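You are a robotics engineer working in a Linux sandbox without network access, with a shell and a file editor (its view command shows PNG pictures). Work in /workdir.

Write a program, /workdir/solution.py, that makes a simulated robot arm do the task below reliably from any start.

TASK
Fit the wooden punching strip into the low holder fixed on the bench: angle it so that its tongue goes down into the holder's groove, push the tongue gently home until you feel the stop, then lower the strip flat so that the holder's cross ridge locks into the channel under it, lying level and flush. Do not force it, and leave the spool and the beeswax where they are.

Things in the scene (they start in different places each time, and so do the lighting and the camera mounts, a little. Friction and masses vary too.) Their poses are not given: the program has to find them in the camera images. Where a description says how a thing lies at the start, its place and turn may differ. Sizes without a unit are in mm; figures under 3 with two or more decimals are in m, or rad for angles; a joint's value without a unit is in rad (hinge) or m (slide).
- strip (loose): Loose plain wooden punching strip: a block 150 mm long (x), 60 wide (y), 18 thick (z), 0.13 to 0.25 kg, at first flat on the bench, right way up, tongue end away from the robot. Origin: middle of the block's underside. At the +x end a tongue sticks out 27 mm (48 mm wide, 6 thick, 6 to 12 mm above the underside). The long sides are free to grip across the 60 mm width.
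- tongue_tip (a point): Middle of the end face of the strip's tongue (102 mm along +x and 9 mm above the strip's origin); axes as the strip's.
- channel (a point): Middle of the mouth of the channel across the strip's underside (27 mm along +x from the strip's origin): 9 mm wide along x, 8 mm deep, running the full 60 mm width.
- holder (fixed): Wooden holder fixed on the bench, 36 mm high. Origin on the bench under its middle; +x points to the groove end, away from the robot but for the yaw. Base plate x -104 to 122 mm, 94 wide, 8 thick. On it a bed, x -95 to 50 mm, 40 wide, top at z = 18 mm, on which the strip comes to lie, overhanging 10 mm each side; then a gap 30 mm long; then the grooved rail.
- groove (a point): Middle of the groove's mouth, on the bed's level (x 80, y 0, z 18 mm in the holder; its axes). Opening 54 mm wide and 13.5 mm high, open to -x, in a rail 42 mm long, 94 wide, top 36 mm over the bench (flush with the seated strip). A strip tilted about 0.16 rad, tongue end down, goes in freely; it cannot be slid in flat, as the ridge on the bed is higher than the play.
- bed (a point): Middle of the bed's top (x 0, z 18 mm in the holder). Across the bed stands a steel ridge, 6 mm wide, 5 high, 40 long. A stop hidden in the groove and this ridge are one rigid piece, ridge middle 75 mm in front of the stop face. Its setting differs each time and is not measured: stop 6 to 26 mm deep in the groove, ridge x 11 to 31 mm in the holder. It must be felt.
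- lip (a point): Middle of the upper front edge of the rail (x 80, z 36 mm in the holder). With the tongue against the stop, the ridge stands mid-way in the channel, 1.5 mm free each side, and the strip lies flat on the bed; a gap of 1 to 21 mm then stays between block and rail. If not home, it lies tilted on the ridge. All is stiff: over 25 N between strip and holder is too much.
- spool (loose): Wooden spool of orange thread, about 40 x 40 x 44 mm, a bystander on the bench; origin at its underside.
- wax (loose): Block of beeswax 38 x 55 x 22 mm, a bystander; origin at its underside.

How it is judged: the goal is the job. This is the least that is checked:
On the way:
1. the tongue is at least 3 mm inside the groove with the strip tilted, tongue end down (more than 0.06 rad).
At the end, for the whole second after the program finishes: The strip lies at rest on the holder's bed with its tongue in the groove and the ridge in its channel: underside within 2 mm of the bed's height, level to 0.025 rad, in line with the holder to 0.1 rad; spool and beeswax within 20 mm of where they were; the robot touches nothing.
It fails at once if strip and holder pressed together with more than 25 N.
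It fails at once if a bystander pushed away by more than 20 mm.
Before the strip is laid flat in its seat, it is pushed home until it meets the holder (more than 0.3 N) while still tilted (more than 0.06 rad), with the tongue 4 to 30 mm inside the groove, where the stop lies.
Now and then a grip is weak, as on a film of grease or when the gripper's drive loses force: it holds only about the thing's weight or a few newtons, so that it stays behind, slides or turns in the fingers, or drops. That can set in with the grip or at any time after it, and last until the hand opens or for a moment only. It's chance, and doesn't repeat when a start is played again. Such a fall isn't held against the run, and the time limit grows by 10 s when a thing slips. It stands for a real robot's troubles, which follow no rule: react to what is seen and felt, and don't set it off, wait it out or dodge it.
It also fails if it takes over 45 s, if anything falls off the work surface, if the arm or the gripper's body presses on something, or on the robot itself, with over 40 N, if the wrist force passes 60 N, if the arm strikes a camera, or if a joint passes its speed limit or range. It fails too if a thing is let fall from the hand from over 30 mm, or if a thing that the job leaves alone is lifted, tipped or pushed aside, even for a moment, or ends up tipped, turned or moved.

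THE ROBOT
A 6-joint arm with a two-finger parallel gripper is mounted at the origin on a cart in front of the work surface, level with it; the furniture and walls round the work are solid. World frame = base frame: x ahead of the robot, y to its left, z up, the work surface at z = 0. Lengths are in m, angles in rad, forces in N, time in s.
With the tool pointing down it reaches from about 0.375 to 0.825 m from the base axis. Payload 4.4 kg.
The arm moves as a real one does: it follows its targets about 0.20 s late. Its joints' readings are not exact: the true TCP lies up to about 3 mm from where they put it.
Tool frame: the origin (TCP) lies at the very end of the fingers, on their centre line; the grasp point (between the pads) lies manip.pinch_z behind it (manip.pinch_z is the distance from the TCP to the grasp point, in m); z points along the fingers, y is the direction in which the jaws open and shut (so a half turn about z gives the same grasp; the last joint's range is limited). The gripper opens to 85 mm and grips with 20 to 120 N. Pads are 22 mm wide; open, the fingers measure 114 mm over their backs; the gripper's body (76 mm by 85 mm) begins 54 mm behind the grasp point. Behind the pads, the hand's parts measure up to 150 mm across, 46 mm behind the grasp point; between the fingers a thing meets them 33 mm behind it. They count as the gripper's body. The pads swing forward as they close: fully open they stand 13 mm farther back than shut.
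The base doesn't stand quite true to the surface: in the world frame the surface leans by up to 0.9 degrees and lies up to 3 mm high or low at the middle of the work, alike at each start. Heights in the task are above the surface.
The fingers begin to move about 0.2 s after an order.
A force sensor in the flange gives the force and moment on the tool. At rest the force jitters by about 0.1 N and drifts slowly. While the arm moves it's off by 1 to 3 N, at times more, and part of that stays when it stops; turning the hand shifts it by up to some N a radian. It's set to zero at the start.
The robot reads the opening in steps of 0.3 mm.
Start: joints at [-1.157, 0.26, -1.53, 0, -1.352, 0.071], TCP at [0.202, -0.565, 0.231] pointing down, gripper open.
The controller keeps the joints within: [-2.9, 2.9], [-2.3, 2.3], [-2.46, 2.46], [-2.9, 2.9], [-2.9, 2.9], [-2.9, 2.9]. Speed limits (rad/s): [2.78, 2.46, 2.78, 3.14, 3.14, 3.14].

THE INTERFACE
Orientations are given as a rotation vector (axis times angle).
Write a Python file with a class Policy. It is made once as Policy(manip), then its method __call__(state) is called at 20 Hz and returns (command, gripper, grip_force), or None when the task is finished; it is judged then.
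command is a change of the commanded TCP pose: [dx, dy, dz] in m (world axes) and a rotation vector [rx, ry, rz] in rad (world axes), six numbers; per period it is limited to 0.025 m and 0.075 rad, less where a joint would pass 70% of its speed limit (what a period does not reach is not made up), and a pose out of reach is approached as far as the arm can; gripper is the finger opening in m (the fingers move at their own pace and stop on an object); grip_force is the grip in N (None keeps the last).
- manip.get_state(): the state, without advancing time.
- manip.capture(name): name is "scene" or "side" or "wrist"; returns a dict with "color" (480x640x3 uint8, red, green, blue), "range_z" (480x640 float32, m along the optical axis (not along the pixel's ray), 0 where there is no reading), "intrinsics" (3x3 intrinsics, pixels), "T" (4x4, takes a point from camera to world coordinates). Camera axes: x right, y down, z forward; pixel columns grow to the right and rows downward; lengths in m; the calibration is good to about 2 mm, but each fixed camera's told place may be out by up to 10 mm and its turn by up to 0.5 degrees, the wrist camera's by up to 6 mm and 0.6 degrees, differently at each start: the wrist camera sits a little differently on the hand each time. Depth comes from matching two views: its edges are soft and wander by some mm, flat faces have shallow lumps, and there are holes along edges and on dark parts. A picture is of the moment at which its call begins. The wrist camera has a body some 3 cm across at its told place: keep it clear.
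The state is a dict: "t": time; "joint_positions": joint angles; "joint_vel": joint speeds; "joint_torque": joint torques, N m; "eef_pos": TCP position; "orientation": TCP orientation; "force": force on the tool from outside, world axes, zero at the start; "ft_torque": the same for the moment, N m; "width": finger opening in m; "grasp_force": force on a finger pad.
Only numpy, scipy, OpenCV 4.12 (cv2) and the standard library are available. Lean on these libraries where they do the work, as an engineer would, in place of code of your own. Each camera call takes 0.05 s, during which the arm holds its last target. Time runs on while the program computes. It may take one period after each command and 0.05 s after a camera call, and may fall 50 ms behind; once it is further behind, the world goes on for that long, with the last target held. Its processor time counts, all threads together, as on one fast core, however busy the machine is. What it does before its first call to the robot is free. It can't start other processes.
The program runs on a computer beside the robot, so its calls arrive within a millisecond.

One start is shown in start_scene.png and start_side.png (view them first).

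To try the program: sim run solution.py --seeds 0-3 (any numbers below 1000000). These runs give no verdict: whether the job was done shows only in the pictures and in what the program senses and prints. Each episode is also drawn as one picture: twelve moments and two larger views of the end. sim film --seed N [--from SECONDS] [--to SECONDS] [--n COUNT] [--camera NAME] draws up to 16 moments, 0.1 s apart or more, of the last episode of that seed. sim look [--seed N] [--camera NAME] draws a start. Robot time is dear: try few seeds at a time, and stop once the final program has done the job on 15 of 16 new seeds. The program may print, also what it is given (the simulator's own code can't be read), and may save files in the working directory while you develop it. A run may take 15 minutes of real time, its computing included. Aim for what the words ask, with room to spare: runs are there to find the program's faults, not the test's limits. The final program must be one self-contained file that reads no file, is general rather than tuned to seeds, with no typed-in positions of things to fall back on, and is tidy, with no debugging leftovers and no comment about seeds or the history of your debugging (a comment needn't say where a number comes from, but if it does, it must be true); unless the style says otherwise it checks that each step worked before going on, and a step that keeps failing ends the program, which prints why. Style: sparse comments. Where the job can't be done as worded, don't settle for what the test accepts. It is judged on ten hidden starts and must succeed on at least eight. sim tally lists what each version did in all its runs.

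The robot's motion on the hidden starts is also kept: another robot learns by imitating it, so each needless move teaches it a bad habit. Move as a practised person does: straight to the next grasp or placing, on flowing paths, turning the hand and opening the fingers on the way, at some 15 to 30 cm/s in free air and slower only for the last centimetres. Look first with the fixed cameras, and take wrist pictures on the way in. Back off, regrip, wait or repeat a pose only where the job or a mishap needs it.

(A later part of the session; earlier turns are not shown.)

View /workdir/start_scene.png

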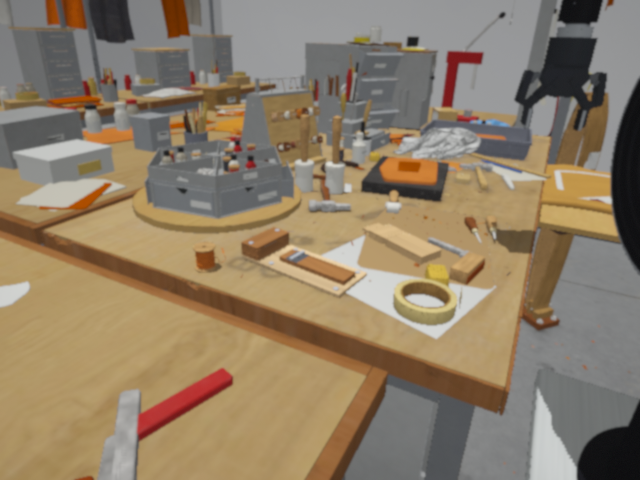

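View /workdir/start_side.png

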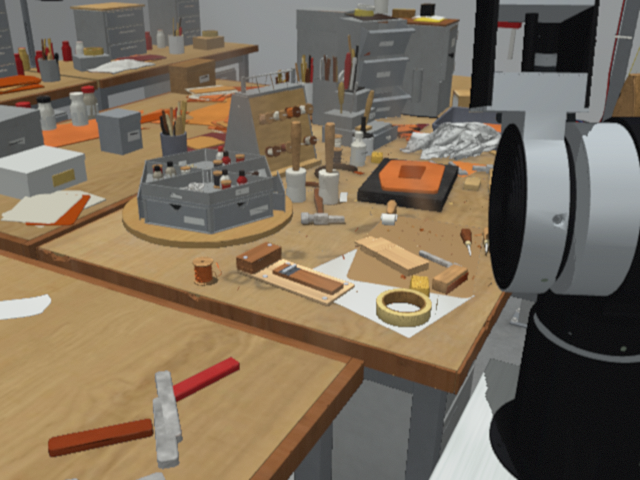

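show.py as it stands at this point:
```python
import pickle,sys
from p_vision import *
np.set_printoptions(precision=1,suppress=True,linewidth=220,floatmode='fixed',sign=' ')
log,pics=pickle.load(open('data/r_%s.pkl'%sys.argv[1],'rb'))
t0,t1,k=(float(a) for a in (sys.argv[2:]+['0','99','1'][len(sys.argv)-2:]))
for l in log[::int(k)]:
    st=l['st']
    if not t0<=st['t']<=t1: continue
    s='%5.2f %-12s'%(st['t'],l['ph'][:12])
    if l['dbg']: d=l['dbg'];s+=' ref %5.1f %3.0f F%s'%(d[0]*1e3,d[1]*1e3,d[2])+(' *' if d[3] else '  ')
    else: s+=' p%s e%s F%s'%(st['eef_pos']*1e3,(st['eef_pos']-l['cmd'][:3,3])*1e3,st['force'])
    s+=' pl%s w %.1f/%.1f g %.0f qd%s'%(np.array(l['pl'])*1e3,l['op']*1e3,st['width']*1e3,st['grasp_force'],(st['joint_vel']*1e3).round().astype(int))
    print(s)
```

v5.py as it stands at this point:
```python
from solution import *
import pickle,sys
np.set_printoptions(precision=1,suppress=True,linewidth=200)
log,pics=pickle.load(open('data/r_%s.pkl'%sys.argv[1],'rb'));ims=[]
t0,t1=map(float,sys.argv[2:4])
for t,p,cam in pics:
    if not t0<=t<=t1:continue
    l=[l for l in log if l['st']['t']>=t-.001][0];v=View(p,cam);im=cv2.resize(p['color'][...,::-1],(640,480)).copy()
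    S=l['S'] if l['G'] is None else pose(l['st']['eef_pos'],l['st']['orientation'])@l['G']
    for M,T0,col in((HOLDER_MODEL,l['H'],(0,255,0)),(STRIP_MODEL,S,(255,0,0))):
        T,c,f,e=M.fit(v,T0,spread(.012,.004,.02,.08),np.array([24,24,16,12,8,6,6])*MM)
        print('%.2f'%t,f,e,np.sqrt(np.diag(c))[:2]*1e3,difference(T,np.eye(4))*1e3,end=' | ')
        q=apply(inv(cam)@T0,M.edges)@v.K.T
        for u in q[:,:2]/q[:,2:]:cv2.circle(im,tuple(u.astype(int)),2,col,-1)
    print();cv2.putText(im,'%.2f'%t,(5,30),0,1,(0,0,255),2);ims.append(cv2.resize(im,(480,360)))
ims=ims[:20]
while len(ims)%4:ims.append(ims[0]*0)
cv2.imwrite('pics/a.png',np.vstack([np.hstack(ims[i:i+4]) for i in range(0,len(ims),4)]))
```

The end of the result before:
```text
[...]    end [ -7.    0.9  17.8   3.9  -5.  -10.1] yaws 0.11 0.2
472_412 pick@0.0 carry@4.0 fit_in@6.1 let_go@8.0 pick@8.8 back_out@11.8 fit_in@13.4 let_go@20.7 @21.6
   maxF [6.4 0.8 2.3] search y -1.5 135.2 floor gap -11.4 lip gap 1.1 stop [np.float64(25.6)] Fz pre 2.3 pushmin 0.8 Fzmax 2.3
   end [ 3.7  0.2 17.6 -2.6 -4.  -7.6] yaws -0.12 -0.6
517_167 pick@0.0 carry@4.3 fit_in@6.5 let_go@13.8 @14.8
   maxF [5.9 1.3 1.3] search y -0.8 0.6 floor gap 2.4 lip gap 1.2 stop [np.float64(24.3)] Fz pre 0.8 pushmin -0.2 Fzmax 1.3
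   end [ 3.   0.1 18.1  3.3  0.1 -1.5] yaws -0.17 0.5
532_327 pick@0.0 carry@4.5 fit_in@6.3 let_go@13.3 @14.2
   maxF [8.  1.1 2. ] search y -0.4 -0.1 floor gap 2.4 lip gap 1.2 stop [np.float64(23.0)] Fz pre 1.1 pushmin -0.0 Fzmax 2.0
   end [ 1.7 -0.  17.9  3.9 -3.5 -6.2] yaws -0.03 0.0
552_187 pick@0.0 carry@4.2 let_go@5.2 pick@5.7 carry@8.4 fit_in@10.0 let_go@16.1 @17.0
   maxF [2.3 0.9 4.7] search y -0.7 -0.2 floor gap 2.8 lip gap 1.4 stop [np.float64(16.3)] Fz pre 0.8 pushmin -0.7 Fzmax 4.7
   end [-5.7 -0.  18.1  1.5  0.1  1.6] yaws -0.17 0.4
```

```bash
cd /workdir; python3 show.py 552_187 12.2 16.2 | cut -c1-105;echo; python3 show.py 532_312 8.6 13.2 2| cut -c1-135
```

```bash
cd /workdir; python3 show.py 472_412 10.1 15 2| cut -c1-135;echo; python3 show.py 552_187 7 9 2| cut -c1-135; python3 v5.py 552_187 4.7 9
```

View /workdir/pics/film_26_12.png

```text
12.20 fit_in       ref   9.7 216 F[ 0.1  0.2 -0.6]   pl[  8.7  -0.4  24.4 220.1] w 45.0/59.4 g 24 qd[  0 
12.25 fit_in       ref  10.0 215 F[-0.3 -0.3 -0.6]   pl[  9.0  -0.4  24.4 218.9] w 45.0/59.4 g 24 qd[  1 
12.30 fit_in       ref  10.3 214 F[ 0.2  0.4 -0.5]   pl[  9.3  -0.5  24.4 217.6] w 45.0/59.4 g 24 qd[  0 
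12.40 fit_in       ref  10.9 211 F[-0.2  0.3 -0.4]   pl[  9.9  -0.5  24.4 215.2] w 45.0/59.4 g 24 qd[ 0 -
12.45 fit_in       ref  11.2 210 F[-0.1 -0.0 -0.4]   pl[ 10.1  -0.5  24.4 214.1] w 45.0/59.4 g 24 qd[ 1 -
12.50 fit_in       ref  11.5 209 F[-0.0  0.3 -0.2]   pl[ 10.5  -0.5  24.4 212.8] w 45.0/59.4 g 24 qd[ 0 -
12.55 fit_in       ref  11.8 208 F[-0.4  0.2 -0.3]   pl[ 10.9  -0.5  24.4 211.5] w 45.0/59.4 g 24 qd[ -1 
12.60 fit_in       ref  12.1 207 F[-0.5  0.3 -0.1]   pl[ 11.2  -0.5  24.4 210.3] w 45.0/59.4 g 24 qd[  0 
12.65 fit_in       ref  12.4 205 F[-0.2  0.2 -0.3]   pl[ 11.5  -0.5  24.3 209.1] w 45.0/59.4 g 24 qd[  0 
12.70 fit_in       ref  12.7 204 F[-0.4  0.3 -0.6]   pl[ 12.1  -0.5  24.3 207.9] w 45.0/59.4 g 24 qd[  1 
12.80 fit_in       ref  13.6 202 F[-0.4  0.1 -0.3]   pl[ 12.6  -0.6  24.2 205.6] w 45.0/59.4 g 24 qd[ 0 -
12.85 fit_in       ref  13.9 201 F[-0.6  0.1 -0.0]   pl[ 12.9  -0.6  24.2 204.6] w 45.0/59.4 g 24 qd[ 0 -
12.90 fit_in       ref  14.2 199 F[-0.3  0.5 -0.0]   pl[ 13.2  -0.6  24.2 203.4] w 45.0/59.4 g 24 qd[  0 
12.95 fit_in       ref  14.5 198 F[-0.2  0.1 -0.5]   pl[ 13.6  -0.6  24.2 202.0] w 45.0/59.4 g 24 qd[-1 -
13.00 fit_in       ref  14.8 197 F[-0.0  0.3 -0.4]   pl[ 13.9  -0.6  24.2 200.7] w 45.0/59.4 g 24 qd[  0 
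13.05 fit_in       ref  15.1 196 F[ 0.2  0.4 -0.1]   pl[ 14.2  -0.6  24.1 199.5] w 45.0/59.4 g 24 qd[  1 
13.10 fit_in       ref  15.4 195 F[-0.3  0.5 -0.2]   pl[ 14.4  -0.6  24.1 198.3] w 45.0/59.4 g 24 qd[  1 
13.20 fit_in       ref  16.0 192 F[-0.1  0.2 -0.0]   pl[ 15.0  -0.6  24.1 196.0] w 45.0/59.4 g 24 qd[ 0 -
13.25 fit_in       ref  16.3 191 F[ 0.1 -0.0 -0.1]   pl[ 15.3  -0.7  24.1 195.0] w 45.0/59.4 g 24 qd[ 0 -
13.30 fit_in       ref  16.6 190 F[-0.3  0.6 -0.6]   pl[ 15.6  -0.7  24.1 193.7] w 45.0/59.4 g 24 qd[ 0 -
13.35 fit_in       ref  16.9 189 F[-0.1  0.5 -0.3]   pl[ 16.0  -0.7  24.1 192.4] w 45.0/59.4 g 24 qd[  0 
13.40 fit_in       ref  17.2 187 F[-1.7  0.0 -0.0]   pl[ 16.1  -0.4  23.9 191.5] w 45.0/59.4 g 24 qd[  0 
13.45 fit_in       ref  17.5 186 F[-2.2  0.3  0.2]   pl[ 16.3  -0.2  23.8 190.5] w 45.0/59.4 g 24 qd[  0 
13.50 fit_in       ref  16.3 184 F[-2.3 -0.3  0.1] * pl[ 16.6  -0.1  23.7 189.3] w 45.0/59.4 g 24 qd[  0 
13.60 fit_in       ref  16.3 178 F[-1.6 -0.0 -0.3] * pl[ 17.1  -0.0  23.6 186.2] w 45.0/59.4 g 24 qd[  0 
13.65 fit_in       ref  16.3 174 F[-1.2 -0.4  0.1] * pl[  17.1    0.0   23.5  184.5] w 45.0/59.4 g 24 qd[
13.70 fit_in       ref  16.4 170 F[-1.1 -0.7  0.1] * pl[  17.1    0.1   23.5  182.0] w 45.0/59.4 g 24 qd[
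13.75 fit_in       ref  16.4 166 F[ 0.5  0.1  0.1] * pl[  17.0    0.2   23.5  178.9] w 45.0/59.4 g 24 qd[
13.80 fit_in       ref  16.5 161 F[ 0.1 -0.1 -0.1] * pl[  16.8    0.3   23.6  175.5] w 45.0/59.4 g 24 qd[
13.85 fit_in       ref  16.5 156 F[ 0.3 -0.3  0.3] * pl[  16.7    0.4   23.8  171.7] w 45.0/59.4 g 24 qd[
13.90 fit_in       ref  16.6 151 F[-0.1 -0.2  0.3] * pl[  16.7    0.6   24.1  167.4] w 45.0/59.4 g 24 qd[
14.00 fit_in       ref  16.7 140 F[ 0.4  0.1 -0.1] * pl[  17.0    0.8   24.6  158.0] w 45.0/59.4 g 24 qd[
14.05 fit_in       ref  16.8 135 F[ 0.4 -0.0  0.5] * pl[  17.0    0.9   24.8  153.9] w 45.0/59.4 g 24 qd[
14.10 fit_in       ref  16.8 130 F[-0.3  0.3  0.6] * pl[  17.3    1.0   24.8  148.6] w 45.0/59.4 g 24 qd[
14.15 fit_in       ref  16.9 125 F[-0.4  0.2  0.1] * pl[  17.4    1.2   24.7  143.2] w 45.0/59.4 g 24 qd[
14.20 fit_in       ref  16.9 120 F[ 0.9  0.3 -0.3] * pl[  17.3    1.3   24.4  137.9] w 45.0/59.4 g 24 qd[
14.25 fit_in       ref  17.0 116 F[ 0.9 -0.1 -0.6] * pl[  17.0    1.1   24.3  133.1] w 45.0/59.4 g 24 qd[
14.30 fit_in       ref  17.1 112 F[ 0.2  0.1 -0.1] * pl[  15.4    0.5   22.9  137.2] w 45.0/59.4 g 24 qd[
14.40 fit_in       ref  16.0 104 F[ 0.3 -0.1 -0.1] * pl[ 15.5  -0.0  23.3 127.9] w 45.0/59.4 g 24 qd[-10 
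14.45 fit_in       ref  16.1 100 F[ 0.3  0.3 -0.3] * pl[ 15.6  -0.2  23.7 123.7] w 45.0/59.4 g 24 qd[ -9 
14.50 fit_in       ref  16.1  97 F[-0.9  0.2  0.2] * pl[ 16.2  -0.3  24.0 118.2] w 45.0/59.4 g 24 qd[-11 
14.55 fit_in       ref  16.2  93 F[-0.7  0.2 -0.8] * pl[ 16.4  -0.3  24.1 113.1] w 45.0/59.4 g 24 qd[ -12
14.60 fit_in       ref  16.2  90 F[ 0.5  0.2 -0.3] * pl[ 16.3  -0.3  24.1 108.1] w 45.0/59.4 g 24 qd[ -11
14.65 fit_in       ref  16.3  86 F[ 0.4  0.7 -0.3] * pl[ 16.1  -0.3  24.3 103.5] w 45.0/59.4 g 24 qd[  -9
14.70 fit_in       ref  16.4  83 F[ 0.3  0.4 -0.6] * pl[15.9 -0.4 24.6 99.1] w 45.0/59.4 g 24 qd[  -7  -7
14.80 fit_in       ref  16.5  76 F[ 0.5  0.3  0.1] * pl[16.1 -0.4 25.5 90.3] w 45.0/59.4 g 24 qd[ -5 -64 
14.85 fit_in       ref  16.5  72 F[ 0.2  0.0  0.0] * pl[16.3 -0.4 25.9 86.6] w 45.0/59.4 g 24 qd[ -4 -53 
14.90 fit_in       ref  16.6  69 F[-1.1 -0.1  0.2] * pl[16.7 -0.3 26.2 82.4] w 45.0/59.4 g 24 qd[ -4 -50 
14.95 fit_in       ref  16.6  65 F[-0.4 -0.4 -0.1] * pl[16.9 -0.3 26.2 78.4] w 45.0/59.4 g 24 qd[ -4 -48 
15.00 fit_in       ref  16.7  62 F[ 0.0 -0.3 -0.4] * pl[16.9 -0.3 26.1 74.6] w 45.0/59.4 g 24 qd[ -4 -49 
15.05 fit_in       ref  16.7  58 F[ 0.2 -0.0 -0.4] * pl[16.8 -0.3 26.0 71.1] w 45.0/59.4 g 24 qd[ -4 -52 
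15.10 fit_in       ref  16.8  55 F[ 0.7  0.0 -0.5] * pl[16.7 -0.3 25.9 67.8] w 45.0/59.4 g 24 qd[ -4 -53 
15.20 fit_in       ref  16.9  48 F[ 0.4  0.2 -0.2] * pl[16.6 -0.3 26.1 61.0] w 45.0/59.4 g 24 qd[ -3 -51 
15.25 fit_in       ref  17.0  44 F[-0.0 -0.2 -0.7] * pl[16.6 -0.3 26.3 57.9] w 45.0/59.4 g 24 qd[ -3 -48 
15.30 fit_in       ref  17.0  41 F[ 0.6 -0.1 -0.5] * pl[17.0 -0.3 26.7 53.8] w 45.0/59.4 g 24 qd[ -3 -48 
15.35 fit_in       ref  17.1  37 F[-1.1 -0.6 -0.0] * pl[17.1 -0.3 26.8 50.1] w 45.0/59.4 g 24 qd[ -5 -50 
15.40 fit_in       ref  17.1  34 F[-0.5  0.3 -0.6] * pl[17.2 -0.3 26.9 46.5] w 45.0/59.4 g 24 qd[ -4 -52 
15.45 fit_in       ref  17.2  30 F[-0.3  0.2 -0.4] * pl[17.1 -0.3 26.9 42.8] w 45.0/59.4 g 24 qd[ -3 -52 
15.50 fit_in       ref  17.2  27 F[-0.1  0.9 -0.4] * pl[17.1 -0.3 27.0 39.1] w 45.0/59.4 g 24 qd[ -3 -51 
15.60 fit_in       ref  17.4  20 F[ 0.2  0.3 -0.3] * pl[17.2 -0.3 27.2 32.2] w 45.0/59.4 g 24 qd[ -3 -46 
15.65 fit_in       ref  17.4  17 F[-0.1  0.4  0.4] * pl[17.2 -0.3 27.3 29.2] w 45.0/59.4 g 24 qd[ -3 -42 
15.70 fit_in       ref  17.5  15 F[-0.7 -0.2  0.2] * pl[17.3 -0.3 27.4 26.0] w 45.0/59.4 g 24 qd[ -3 -40 
15.75 fit_in       ref  17.5  12 F[-0.3 -0.2 -0.3] * pl[17.6 -0.3 27.5 22.3] w 45.0/59.4 g 24 qd[ -4 -40 
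15.80 fit_in       ref  17.6  10 F[-0.1  0.1  0.4] * pl[17.6 -0.3 27.4 19.1] w 45.0/59.4 g 24 qd[ -3 -39 
15.85 fit_in       ref  17.6   8 F[ 0.2 -0.0 -0.3] * pl[17.6 -0.3 27.4 16.2] w 45.0/59.4 g 24 qd[ -3 -39 
15.90 fit_in       ref  17.7   6 F[-0.3  0.6  4.5] * pl[17.6 -0.3 27.5 13.5] w 45.0/59.4 g 25 qd[ -2 -38 
16.00 fit_in       ref  17.8   2 F[-0.8  0.2  4.6] * pl[17.8 -0.3 27.9  8.7] w 45.0/59.4 g 25 qd[ -2 -29 
16.05 fit_in       ref  17.9   0 F[-1.1 -0.2  4.7] * pl[17.9 -0.3 28.0  6.6] w 45.0/59.4 g 25 qd[ -2 -24 
16.10 let_go/hold  p[ 549.3 -189.4   22.8] e[ 0.1 -0.3  1.4] F[-0.8 -0.9  3.5] pl[-40.1 -75.1  13.8  -2.4
16.15 let_go/hold  p[ 549.5 -189.4   22.6] e[ 0.3 -0.4  1.2] F[ 0.4 -1.2  4.1] pl[-40.1 -75.1  13.8  -2.4
16.20 let_go/hold  p[ 549.5 -189.5   22.5] e[ 0.3 -0.4  1.0] F[ 1.2 -1.3  3.9] pl[-40.1 -75.1  13.8  -2.4

 8.65 pick/grip_ri p[ 504.0 -316.5   21.3] e[ 0.5 -1.0  2.9] F[-2.2  4.0  0.1] pl[-10.7   2.8  34.4 -48.2] w 62.0/73.0 g 0 qd[ 0  0 -3 
 8.75 pick/grip_ri p[ 504.2 -316.6   20.9] e[ 0.7 -1.1  2.6] F[-1.9  3.6  0.4] pl[-10.7   2.8  34.4 -48.2] w 62.0/73.0 g 0 qd[-1  9 -4 
 8.85 pick/grip_ri p[ 503.8 -316.4   20.0] e[ 0.4 -0.9  1.7] F[-1.4  3.7  0.0] pl[-10.7   2.8  34.4 -48.2] w 62.0/67.3 g 0 qd[ 1 14 -4 
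 8.95 pick/grip_ri p[ 503.4 -316.2   19.2] e[-0.0 -0.7  0.2] F[-1.8  3.8 -0.2] pl[-10.7   2.8  34.4 -48.2] w 62.0/61.9 g 0 qd[ 0 10 -1 
 9.05 pick/grip_ri p[ 503.3 -316.1   18.9] e[-0.2 -0.6 -0.7] F[-1.2  3.4 -0.5] pl[-10.7   2.8  34.4 -48.2] w 62.0/61.9 g 0 qd[ 0  1  0 
 9.15 pick/grip_ri p[ 503.3 -316.1   18.9] e[-0.2 -0.6 -1.3] F[-1.4  3.5 -0.3] pl[-10.7   2.8  34.4 -48.2] w 62.0/61.9 g 0 qd[-1  0  0 
 9.25 pick/grip_ri p[ 503.3 -316.1   18.8] e[-0.2 -0.6 -1.9] F[-1.5  3.6  0.0] pl[-10.7   2.8  34.4 -48.2] w 62.0/61.9 g 0 qd[ 0  0  1 
 9.35 pick/grip_ri p[ 503.3 -316.1   18.9] e[-0.2 -0.6 -2.5] F[-1.5  3.8  0.0] pl[-10.7   2.8  34.4 -48.2] w 62.0/61.9 g 0 qd[ 0 -1  0 
 9.45 pick/grip_ri p[ 503.3 -316.1   18.9] e[-0.2 -0.6 -3.1] F[-1.6  3.5 -0.0] pl[-10.7   2.8  34.4 -48.2] w 62.0/61.9 g 0 qd[ 0  0  0 
 9.55 pick/grip_ri p[ 503.3 -316.1   18.8] e[-0.2 -0.6 -3.7] F[-1.3  3.8 -0.1] pl[-10.7   2.8  34.4 -48.2] w 62.0/61.9 g 0 qd[ 0  0  1 
 9.65 pick/grip_ri p[ 502.7 -315.8   19.3] e[-0.8 -0.3 -3.9] F[-1.7  3.5 -0.4] pl[-10.7   2.8  34.4 -48.2] w 45.0/61.9 g 0 qd[  1 -17  
 9.75 pick/grip_ri p[ 502.7 -315.8   20.7] e[-0.8 -0.3 -3.0] F[-1.6  3.5  0.1] pl[-10.7   2.8  34.4 -48.2] w 45.0/61.9 g 0 qd[ -1 -30  
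 9.85 pick/grip_ri p[ 503.0 -315.9   22.5] e[-0.5 -0.4 -1.9] F[-1.2  3.1  0.1] pl[-10.7   2.8  34.4 -48.2] w 45.0/61.9 g 0 qd[  1 -28  
10.00 carry/follow p[ 503.1 -316.0   24.2] e[-0.4 -1.0 -9.8] F[-1.6  3.7 -2.2] pl[-11.2   1.8  35.4 -46.0] w 45.0/59.4 g 24 qd[  1 -10 
10.10 carry/follow p[ 502.0 -315.3   25.1] e[ -0.7  -0.2 -18.7] F[-1.7  2.8 -2.1] pl[-12.1   2.6  36.0 -43.4] w 45.0/59.4 g 24 qd[  12 
10.25 carry/follow p[ 496.3 -310.7   31.8] e[ -3.0   6.1 -30.0] F[-2.2  4.2 -3.4] pl[-16.9   7.2  39.8 -14.8] w 45.0/59.4 g 24 qd[ 100 
10.35 carry/follow p[ 495.9 -310.9   44.5] e[ -4.2   6.4 -19.5] F[-2.4  3.3 -3.6] pl[-17.2   6.9  49.0  21.3] w 45.0/59.4 g 24 qd[ 169 
10.50 carry/follow p[ 499.9 -314.6   67.3] e[-3.1  2.3  2.6] F[-2.2  3.4 -0.9] pl[-13.8   2.8  61.5 122.5] w 45.0/59.4 g 24 qd[ 210  50
10.60 carry/follow p[ 502.6 -315.4   70.3] e[-1.9  1.3  7.8] F[-1.9  3.6 -1.9] pl[-11.7   1.6  57.9 189.5] w 45.0/59.4 g 24 qd[ 187  59
10.75 carry/follow p[ 503.9 -314.2   64.4] e[-1.6  2.6  8.0] F[-1.2  3.5 -1.7] pl[-11.3   3.0  44.0 277.1] w 45.0/59.4 g 24 qd[ 102  43
10.85 carry/follow p[ 504.5 -314.2   58.8] e[-1.3  2.7  5.3] F[-0.8  3.2 -1.5] pl[-11.2   3.0  35.8 303.3] w 45.0/59.4 g 24 qd[ 28 181 
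11.00 carry/follow p[ 503.9 -315.0   56.4] e[-2.4  1.7  6.6] F[-1.3  3.5 -2.4] pl[-12.0   1.9  33.3 307.0] w 45.0/59.4 g 24 qd[  0 -17 
11.10 carry/follow p[ 506.2 -315.9   56.9] e[-0.4  0.7  8.9] F[-1.8  4.5 -1.6] pl[ -9.6   0.8  34.5 300.3] w 45.0/59.4 g 24 qd[  0 -18 
11.25 fit_in       ref  -9.0 291 F[ 0.2  0.1 -0.1]   pl[ -6.9  -0.5  33.2 288.7] w 45.0/59.4 g 24 qd[ -4   1 -42   0  59   0]
11.35 fit_in       ref  -7.8 286 F[-0.2  0.1 -0.2]   pl[ -7.6  -0.7  31.7 287.6] w 45.0/59.4 g 24 qd[-12   0 -23   0  38   0]
11.45 fit_in       ref  -6.6 281 F[-0.0 -0.6  0.3]   pl[ -7.3  -1.5  31.0 285.0] w 45.0/59.4 g 24 qd[-9  0 -9 13 47  0]
11.55 fit_in       ref  -5.4 277 F[ 0.1 -0.0  0.1]   pl[ -6.2  -0.9  30.3 280.9] w 45.0/59.4 g 24 qd[ -6   0 -12  23  50   0]
11.70 fit_in       ref  -3.6 269 F[-0.2 -0.0 -0.3]   pl[ -5.1  -0.6  29.0 275.7] w 45.0/59.4 g 24 qd[ -6   7 -13  29  38   0]
11.80 fit_in       ref  -2.4 265 F[ 0.0  0.9  0.1]   pl[ -4.4  -0.2  27.6 272.0] w 45.0/59.4 g 24 qd[-16  17   0  45  38  -2]
11.90 fit_in       ref  -1.2 260 F[-0.0 -0.1  0.1]   pl[ -3.6  -0.2  26.2 268.2] w 45.0/59.4 g 24 qd[-15  14   1  38  39  -9]
12.05 fit_in       ref   0.4 253 F[-0.0 -0.2 -0.0]   pl[ -1.8  -0.4  25.1 264.1] w 45.0/59.4 g 24 qd[-7  0 -1 26 37 -8]
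12.15 fit_in       ref   1.3 250 F[ 0.1  0.7 -0.1]   pl[ -0.6  -0.5  24.6 259.8] w 45.0/59.4 g 24 qd[ -3  -1 -24  20  60  -1]
12.25 fit_in       ref   2.2 246 F[ 0.5 -0.2 -0.4]   pl[ -0.4   0.1  22.9 256.9] w 45.0/59.4 g 24 qd[  0   0 -40  16  55  -1]
12.35 fit_in       ref   3.0 243 F[ 0.5  0.1  0.5]   pl[ -0.3   0.8  21.3 254.7] w 45.0/59.4 g 24 qd[ -1   0 -27  12  47  -1]
12.50 fit_in       ref   4.0 239 F[ 0.1  0.1 -0.1]   pl[   0.9    0.7   21.3  249.3] w 45.0/59.4 g 24 qd[ -1 -25  -8  10  34  -1]
12.60 fit_in       ref   4.6 237 F[ 0.4  0.3 -0.6]   pl[   2.6    0.1   23.0  243.6] w 45.0/59.4 g 24 qd[ -2 -34  -9  12  35  -1]
12.70 fit_in       ref   5.2 234 F[ 0.3 -0.1 -0.0]   pl[  4.0  -0.3  24.6 238.5] w 45.0/59.4 g 24 qd[ -1 -25 -11  12  29  -9]
12.85 fit_in       ref   6.1 231 F[-0.2  0.0 -0.3]   pl[  5.2  -0.5  25.3 233.7] w 45.0/59.4 g 24 qd[ -2  -3 -10   9  23  -1]
12.95 fit_in       ref   6.7 228 F[-0.2  0.2 -0.0]   pl[  5.6  -0.3  25.0 231.9] w 45.0/59.4 g 24 qd[-1  0 -8 12 28  0]
13.05 fit_in       ref   7.3 226 F[-0.2  0.2  0.1]   pl[  6.1  -0.3  24.6 229.7] w 45.0/59.4 g 24 qd[-2  0 -8 11 26  0]
13.15 fit_in       ref   7.9 223 F[-0.3 -0.0  0.1]   pl[  9.2  -0.2  24.2 227.7] w 45.0/59.4 g 24 qd[-2  0 -8 10 26  0]
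```

```text
10.15 pick/grip_ri p[ 458.6 -409.8   26.5] e[ 0.9 -0.0  2.2] F[-1.2 -2.5  0.5] pl[  9.7   0.1  27.6  70.0] w 62.0/73.0 g 0 qd[ 0  1 -5 
10.25 pick/grip_ri p[ 458.7 -409.9   26.1] e[ 1.0 -0.1  1.8] F[-1.4 -2.8  0.4] pl[  9.7   0.1  27.6  70.0] w 62.0/73.0 g 0 qd[-1  4 -5 
10.35 pick/grip_ri p[ 458.5 -409.7   25.6] e[ 0.8  0.0  1.3] F[-1.5 -2.4  0.6] pl[  9.7   0.1  27.6  70.0] w 62.0/67.3 g 0 qd[ 1  6 -4 
10.45 pick/grip_ri p[ 458.3 -409.6   25.2] e[ 0.6  0.2  0.3] F[-1.4 -2.3  0.5] pl[  9.7   0.1  27.6  70.0] w 62.0/61.9 g 0 qd[ 0  5 -2 
10.55 pick/grip_ri p[ 458.2 -409.6   25.0] e[ 0.5  0.1 -0.6] F[-1.4 -2.3  0.6] pl[  9.7   0.1  27.6  70.0] w 62.0/61.9 g 0 qd[-7  0  1 
10.65 pick/grip_ri p[ 457.9 -409.9   25.0] e[ 0.2 -0.2 -1.2] F[-1.5 -2.4  0.3] pl[  9.7   0.1  27.6  70.0] w 62.0/61.9 g 0 qd[-3  0 -1 
10.75 pick/grip_ri p[ 457.8 -410.0   25.0] e[ 0.1 -0.2 -1.8] F[-1.3 -2.7  0.7] pl[  9.7   0.1  27.6  70.0] w 62.0/61.9 g 0 qd[ 0  0  0 
10.85 pick/grip_ri p[ 457.8 -410.0   25.0] e[ 0.1 -0.2 -2.4] F[-1.0 -2.5  0.7] pl[  9.7   0.1  27.6  70.0] w 62.0/61.9 g 0 qd[ 0  0  0 
10.95 pick/grip_ri p[ 457.8 -410.0   25.0] e[ 0.1 -0.2 -3.0] F[-1.1 -2.6  0.7] pl[  9.7   0.1  27.6  70.0] w 62.0/61.9 g 0 qd[ 0  0  1 
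11.05 pick/grip_ri p[ 457.8 -410.0   25.0] e[ 0.1 -0.2 -3.6] F[-1.1 -2.7  0.8] pl[  9.7   0.1  27.6  70.0] w 62.0/61.9 g 0 qd[ 1  0  0 
11.15 pick/grip_ri p[ 457.4 -409.7   25.0] e[-0.3  0.0 -4.1] F[-1.1 -2.5  0.0] pl[  9.7   0.1  27.6  70.0] w 62.0/61.9 g 0 qd[  0  -3  
11.25 pick/grip_ri p[ 456.9 -409.4   25.8] e[-0.8  0.4 -3.9] F[-1.3 -2.5  0.4] pl[  9.7   0.1  27.6  70.0] w 45.0/61.9 g 0 qd[  0 -21  
11.35 pick/grip_ri p[ 457.0 -409.5   27.4] e[-0.7  0.3 -2.9] F[-1.0 -2.6 -0.0] pl[  9.7   0.1  27.6  70.0] w 45.0/61.9 g 0 qd[ -1 -29  
11.45 pick/grip_ri p[ 457.2 -409.7   29.2] e[-0.4  0.1 -2.2] F[-1.7 -2.3 -2.3] pl[  9.7   0.1  27.6  70.0] w 45.0/59.4 g 27 qd[ -2 -23 
11.55 pick/grip_ri p[ 457.3 -409.7   30.2] e[-0.4  0.1 -2.6] F[-1.0 -2.9 -5.1] pl[  9.7   0.1  28.7  69.7] w 45.0/59.4 g 27 qd[  0 -12 
11.65 pick/grip_ri p[ 457.0 -409.5   30.8] e[-0.7  0.3 -3.5] F[-0.5 -2.8 -5.2] pl[  9.3   0.3  29.2  70.5] w 45.0/59.4 g 27 qd[  1  -9 
11.75 back_out/fol p[ 456.6 -409.2   31.6] e[-1.0  0.6 -3.4] F[-2.0 -2.8 -5.7] pl[   8.4    0.2   26.8  102.3] w 45.0/59.4 g 27 qd[  0 
11.90 back_out/fol p[ 456.3 -409.1   33.4] e[-1.1  0.8 -2.3] F[-0.9 -3.6 -5.6] pl[   8.0    0.3   28.6  102.8] w 45.0/59.4 g 27 qd[  0 
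12.00 back_out/fol p[ 454.2 -409.0   34.7] e[-3.1  0.9 -1.8] F[-1.1 -2.2 -6.1] pl[   5.9    0.3   29.1  109.9] w 45.0/59.4 g 27 qd[  -1
12.15 back_out/fol p[ 456.1 -412.1   40.6] e[-1.3 -2.2  2.9] F[-3.4 -0.2 -3.3] pl[  7.3  -2.9  30.8 151.3] w 45.0/59.4 g 27 qd[  39   8
12.25 back_out/fol p[ 458.7 -412.4   40.7] e[ 1.4 -2.5  2.2] F[-1.5 -2.6 -3.2] pl[  9.8  -2.8  30.3 157.5] w 45.0/59.4 g 27 qd[ 28  95 
12.35 back_out/fol p[ 457.9 -411.2   38.5] e[ 0.5 -1.2 -1.0] F[-1.2 -2.3 -1.7] pl[  7.9  -1.3  23.8 201.9] w 45.0/59.4 g 27 qd[ 18  68 
12.50 back_out/fol p[ 456.7 -410.1   38.1] e[-0.6 -0.0 -2.2] F[-1.0 -2.8 -1.7] pl[  6.4  -0.1  22.1 215.0] w 45.0/59.4 g 27 qd[ 15  33 
12.60 back_out/fol p[ 457.6 -410.5   39.0] e[ 1.1 -0.4 -2.2] F[-0.8 -2.9 -1.3] pl[  7.3  -0.4  22.9 215.9] w 45.0/59.4 g 27 qd[  9   1 
12.75 back_out/fol p[ 456.5 -410.0   40.6] e[ 2.1 -0.3 -2.3] F[-1.1 -2.5 -2.1] pl[  6.1  -0.1  24.3 217.0] w 45.0/59.4 g 27 qd[ 14   0 
12.85 back_out/fol p[ 456.2 -410.2   43.0] e[ 3.9 -0.7 -1.1] F[-0.8 -2.5 -1.8] pl[  5.7  -0.3  26.0 223.0] w 45.0/59.4 g 27 qd[  16   2
12.95 back_out/fol p[ 455.7 -410.6   44.7] e[ 6.4 -1.5 -1.1] F[-0.8 -2.8 -2.3] pl[  5.0  -0.7  26.6 236.0] w 45.0/59.4 g 27 qd[  13   5
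13.10 back_out/fol p[ 453.0 -410.1   44.6] e[ 5.7 -1.2 -2.4] F[-0.8 -2.1 -2.3] pl[  1.9  -0.5  25.0 251.3] w 45.0/59.4 g 27 qd[  5  34 
13.20 back_out/fol p[ 450.0 -409.2   44.8] e[ 4.7 -0.6 -3.5] F[-0.4 -2.2 -3.0] pl[ -1.4  -0.0  24.1 261.7] w 45.0/59.4 g 27 qd[  5   7 
13.35 back_out/fol p[ 446.8 -408.9   47.2] e[ 3.9 -0.6 -2.5] F[-0.6 -2.3 -2.0] pl[ -4.6   0.1  25.8 269.1] w 45.0/59.4 g 27 qd[  6   0 
13.45 fit_in       ref  -8.4 289 F[ 0.4 -0.0  0.4]   pl[ -6.2  -0.2  27.1 276.0] w 45.0/59.4 g 27 qd[   7    8   42  -35 -110   25]
13.55 fit_in       ref  -7.2 284 F[-0.1 -0.2  0.3]   pl[ -6.9  -0.5  27.9 281.3] w 45.0/59.4 g 27 qd[  4  21  32  -8 -30  11]
13.65 fit_in       ref  -6.0 279 F[ 0.3 -0.4 -0.1]   pl[ -6.8  -1.1  27.1 287.7] w 45.0/59.4 g 27 qd[ 0 16 -1 -1  0  0]
13.80 fit_in       ref  -4.2 272 F[ 0.0 -0.1 -0.0]   pl[ -7.1  -1.0  26.5 288.5] w 45.0/59.4 g 27 qd[ 0  1  0  1  1  0]
13.90 fit_in       ref  -3.0 267 F[-0.0  0.5  0.1]   pl[ -5.3  -1.8  26.6 283.9] w 45.0/59.4 g 27 qd[   0    0    0    0  120    1]
14.00 fit_in       ref  -1.8 262 F[-0.0 -0.3  1.3]   pl[ -2.5  -2.9  26.3 275.7] w 45.0/59.4 g 27 qd[  0   1 -38  26  85 -17]
14.15 fit_in       ref  -0.1 255 F[-0.7 -0.1  0.4]   pl[ -2.5  -0.2  23.3 269.4] w 45.0/59.4 g 27 qd[  1 -32 -64  26  60 -14]
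14.25 fit_in       ref   0.9 251 F[ 0.1 -0.1 -0.2]   pl[ -1.7   0.6  23.6 263.9] w 45.0/59.4 g 27 qd[  0 -40 -32  28  67 -15]
14.35 fit_in       ref   1.8 248 F[-0.5  0.0 -0.5]   pl[   0.4    0.6   25.2  256.1] w 45.0/59.4 g 27 qd[  0 -31 -16  23  52 -13]
14.45 fit_in       ref   2.6 245 F[-0.8 -0.0  0.1]   pl[   2.2    0.6   26.2  250.0] w 45.0/59.4 g 27 qd[  0 -16 -14  19  46 -11]
14.60 fit_in       ref   3.7 240 F[-1.0  0.0 -0.1]   pl[   3.4    1.0   25.6  245.2] w 45.0/59.4 g 27 qd[  1   0 -14  14  34  -8]
14.70 fit_in       ref   4.3 238 F[-0.7 -0.0 -0.1]   pl[   3.8    0.9   25.1  242.5] w 45.0/59.4 g 27 qd[-14   0 -13  14  35  -8]
14.80 fit_in       ref   4.9 235 F[-0.8 -0.4  0.3]   pl[   4.0    0.4   24.6  240.0] w 45.0/59.4 g 27 qd[-11   1 -10  13  30  -7]
14.95 fit_in       ref   5.8 232 F[-0.6 -0.1  0.2]   pl[  4.6  -0.1  24.3 236.4] w 45.0/59.4 g 27 qd[-3 -8 -7 10 22 -5]

 7.05 pick/follow  p[ 476.5 -257.9    9.9] e[-0.1 -0.9  5.3] F[ 1.6 -0.7 -0.2] pl[-40.9 -74.4  13.3  -4.5] w 73.0/73.0 g 0 qd[  0   2 -
 7.15 pick/follow  p[ 477.4 -258.5    9.1] e[ 0.8 -1.5  5.3] F[ 0.5 -1.3  0.1] pl[-40.9 -74.4  13.3  -4.5] w 73.0/73.0 g 0 qd[ 0 13 -6 
 7.25 pick/grip_ri p[ 477.4 -258.6    7.6] e[ 0.8 -1.6  3.7] F[ 0.5 -1.4  1.0] pl[-40.9 -74.4  13.3  -4.5] w 62.0/73.0 g 0 qd[-1 29 -7 
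 7.35 pick/grip_ri p[ 476.7 -258.2    5.7] e[ 0.1 -1.2  1.8] F[ 1.0 -1.1  0.7] pl[-40.9 -74.4  13.3  -4.5] w 62.0/73.0 g 0 qd[-1 27 -5 
 7.45 pick/grip_ri p[ 476.2 -257.9    4.4] e[-0.4 -0.9  0.6] F[ 1.2 -1.5  0.5] pl[-40.9 -74.4  13.3  -4.5] w 62.0/67.3 g 0 qd[ 0 13 -3 
 7.55 pick/grip_ri p[ 476.1 -257.9    4.2] e[-0.5 -0.9 -0.3] F[ 1.5 -1.3  0.4] pl[-40.9 -74.4  13.3  -4.5] w 62.0/61.9 g 0 qd[-1 -1  0 
 7.65 pick/grip_ri p[ 476.1 -257.9    4.2] e[-0.5 -0.9 -0.9] F[ 1.0 -1.2  0.2] pl[-40.9 -74.4  13.3  -4.5] w 62.0/61.9 g 0 qd[ 0  1  0 
 7.75 pick/grip_ri p[ 476.1 -257.9    4.2] e[-0.5 -0.9 -1.5] F[ 0.6 -1.2  0.4] pl[-40.9 -74.4  13.3  -4.5] w 62.0/61.9 g 0 qd[ 0 -1  1 
 7.85 pick/grip_ri p[ 476.1 -257.9    4.2] e[-0.5 -0.9 -2.1] F[ 0.8 -1.2  0.3] pl[-40.9 -74.4  13.3  -4.5] w 62.0/61.9 g 0 qd[ 0  0 -1 
 7.95 pick/grip_ri p[ 476.1 -257.9    4.2] e[-0.5 -0.9 -2.7] F[ 1.1 -1.4  0.2] pl[-40.9 -74.4  13.3  -4.5] w 62.0/61.9 g 0 qd[-1  0 -1 
 8.05 pick/grip_ri p[ 476.3 -257.6    4.2] e[-0.3 -0.6 -3.3] F[ 0.8 -1.4  0.4] pl[-40.9 -74.4  13.3  -4.5] w 62.0/61.9 g 0 qd[10  0  0 
 8.15 pick/grip_ri p[ 476.7 -257.4    4.5] e[ 0.1 -0.4 -3.6] F[ 0.5 -1.2  0.3] pl[-40.9 -74.4  13.3  -4.5] w 45.0/61.9 g 0 qd[  6 -15  
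 8.25 pick/grip_ri p[ 476.7 -257.1    5.8] e[ 0.1 -0.1 -2.8] F[ 1.4 -1.0 -0.2] pl[-40.9 -74.4  13.3  -4.5] w 45.0/61.9 g 0 qd[  0 -31  
 8.35 pick/grip_ri p[ 476.9 -257.2    7.5] e[ 0.3 -0.2 -1.7] F[ 0.8 -1.2 -0.2] pl[-40.9 -74.4  13.3  -4.5] w 45.0/61.9 g 0 qd[  1 -31  
 8.50 carry/follow p[ 477.1 -257.1    9.3] e[  0.4   0.0 -10.2] F[ 1.0 -0.8 -2.6] pl[-40.8 -74.0  14.4  -3.0] w 45.0/59.4 g 24 qd[  0 -
 8.60 carry/follow p[ 476.4 -256.6   10.6] e[ -0.6   0.2 -22.1] F[ 0.8 -1.4 -3.2] pl[-41.6 -73.8  15.4  -0.9] w 45.0/59.4 g 24 qd[ -1 -
 8.75 carry/follow p[ 473.7 -254.2   19.4] e[ -8.6  -7.8 -37.4] F[ 1.6  0.2 -3.2] pl[-44.5 -72.5  23.2   9.7] w 45.0/59.4 g 24 qd[  40 
 8.85 carry/follow p[ 470.0 -251.8   30.6] e[-19.1 -17.9 -35.3] F[-0.0 -1.5 -4.4] pl[-48.6 -71.3  32.0  33.9] w 45.0/59.4 g 24 qd[ 217 
 9.00 carry/follow p[ 479.1 -242.1   58.0] e[-21.4 -27.6 -17.4] F[ 0.9 -1.5 -1.6] pl[-41.8 -60.0  53.7  93.2] w 45.0/59.4 g 24 qd[ 416 
4.70 42 16 [12.   0.8] [ 547.3 -189.2    0.    -4.2   12.3 -172.2] | 4.70 161 35 [0.5 0.5] [ 457.9 -309.8   24.6   20.6   53.8  302.3] | 
4.95 93 27 [0.6 0.7] [ 548.  -189.    -0.    -3.2   11.4 -167.8] | 4.95 165 26 [0.5 0.6] [ 468.5 -284.9   58.8    7.4  122.9  164.4] | 
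5.20 194 49 [0.4 0.4] [ 548.1 -189.4   -0.3   -4.1   12.7 -173. ] | 5.20 31 2 [ 1.2 12. ] [ 477.3 -313.8    5.9   10.7  -27.   290.5] | 
5.65 224 72 [0.4 0.3] [ 548.5 -189.2   -0.5   -2.1   12.7 -167.9] | 5.65 203 66 [0.4 0.3] [ 473.7 -256.2    4.3  135.7    1.1 -115.5] | 
5.95 238 73 [0.4 0.3] [ 548.4 -189.3   -0.3   -5.4    9.1 -171.3] | 5.95 202 70 [0.3 0.3] [ 473.4 -256.3    4.4  131.     1.3 -116.2] | 
6.25 229 62 [0.5 0.3] [ 548.4 -189.6   -0.2   -0.4   11.8 -170.4] | 6.25 223 73 [0.3 0.3] [ 473.3 -256.4    4.7  131.9    2.8 -119.4] | 
6.55 190 34 [0.8 0.4] [ 548.  -189.5    0.1   -0.9   13.4 -167.4] | 6.55 213 70 [0.3 0.3] [ 473.1 -256.8    4.9  124.8    1.2 -113.5] | 
8.40 79 11 [1.5 0.8] [ 548.  -189.4    0.    -0.2   11.8 -163.3] | 8.40 169 38 [0.5 0.5] [ 473.2 -256.3    5.   133.9    1.  -115.8] | 
8.65 88 9 [1.7 0.9] [ 547.1 -189.3   -0.    -1.1   12.9 -169.5] | 8.65 170 38 [0.5 0.5] [ 471.9 -255.1    9.1  136.2    5.6 -120.4] | 
8.90 114 20 [0.8 0.9] [ 547.6 -190.7    0.2    0.8    9.4 -184.8] | 8.90 172 34 [0.5 0.6] [ 466.  -248.2   36.   125.6   58.6 -132.2] |
```

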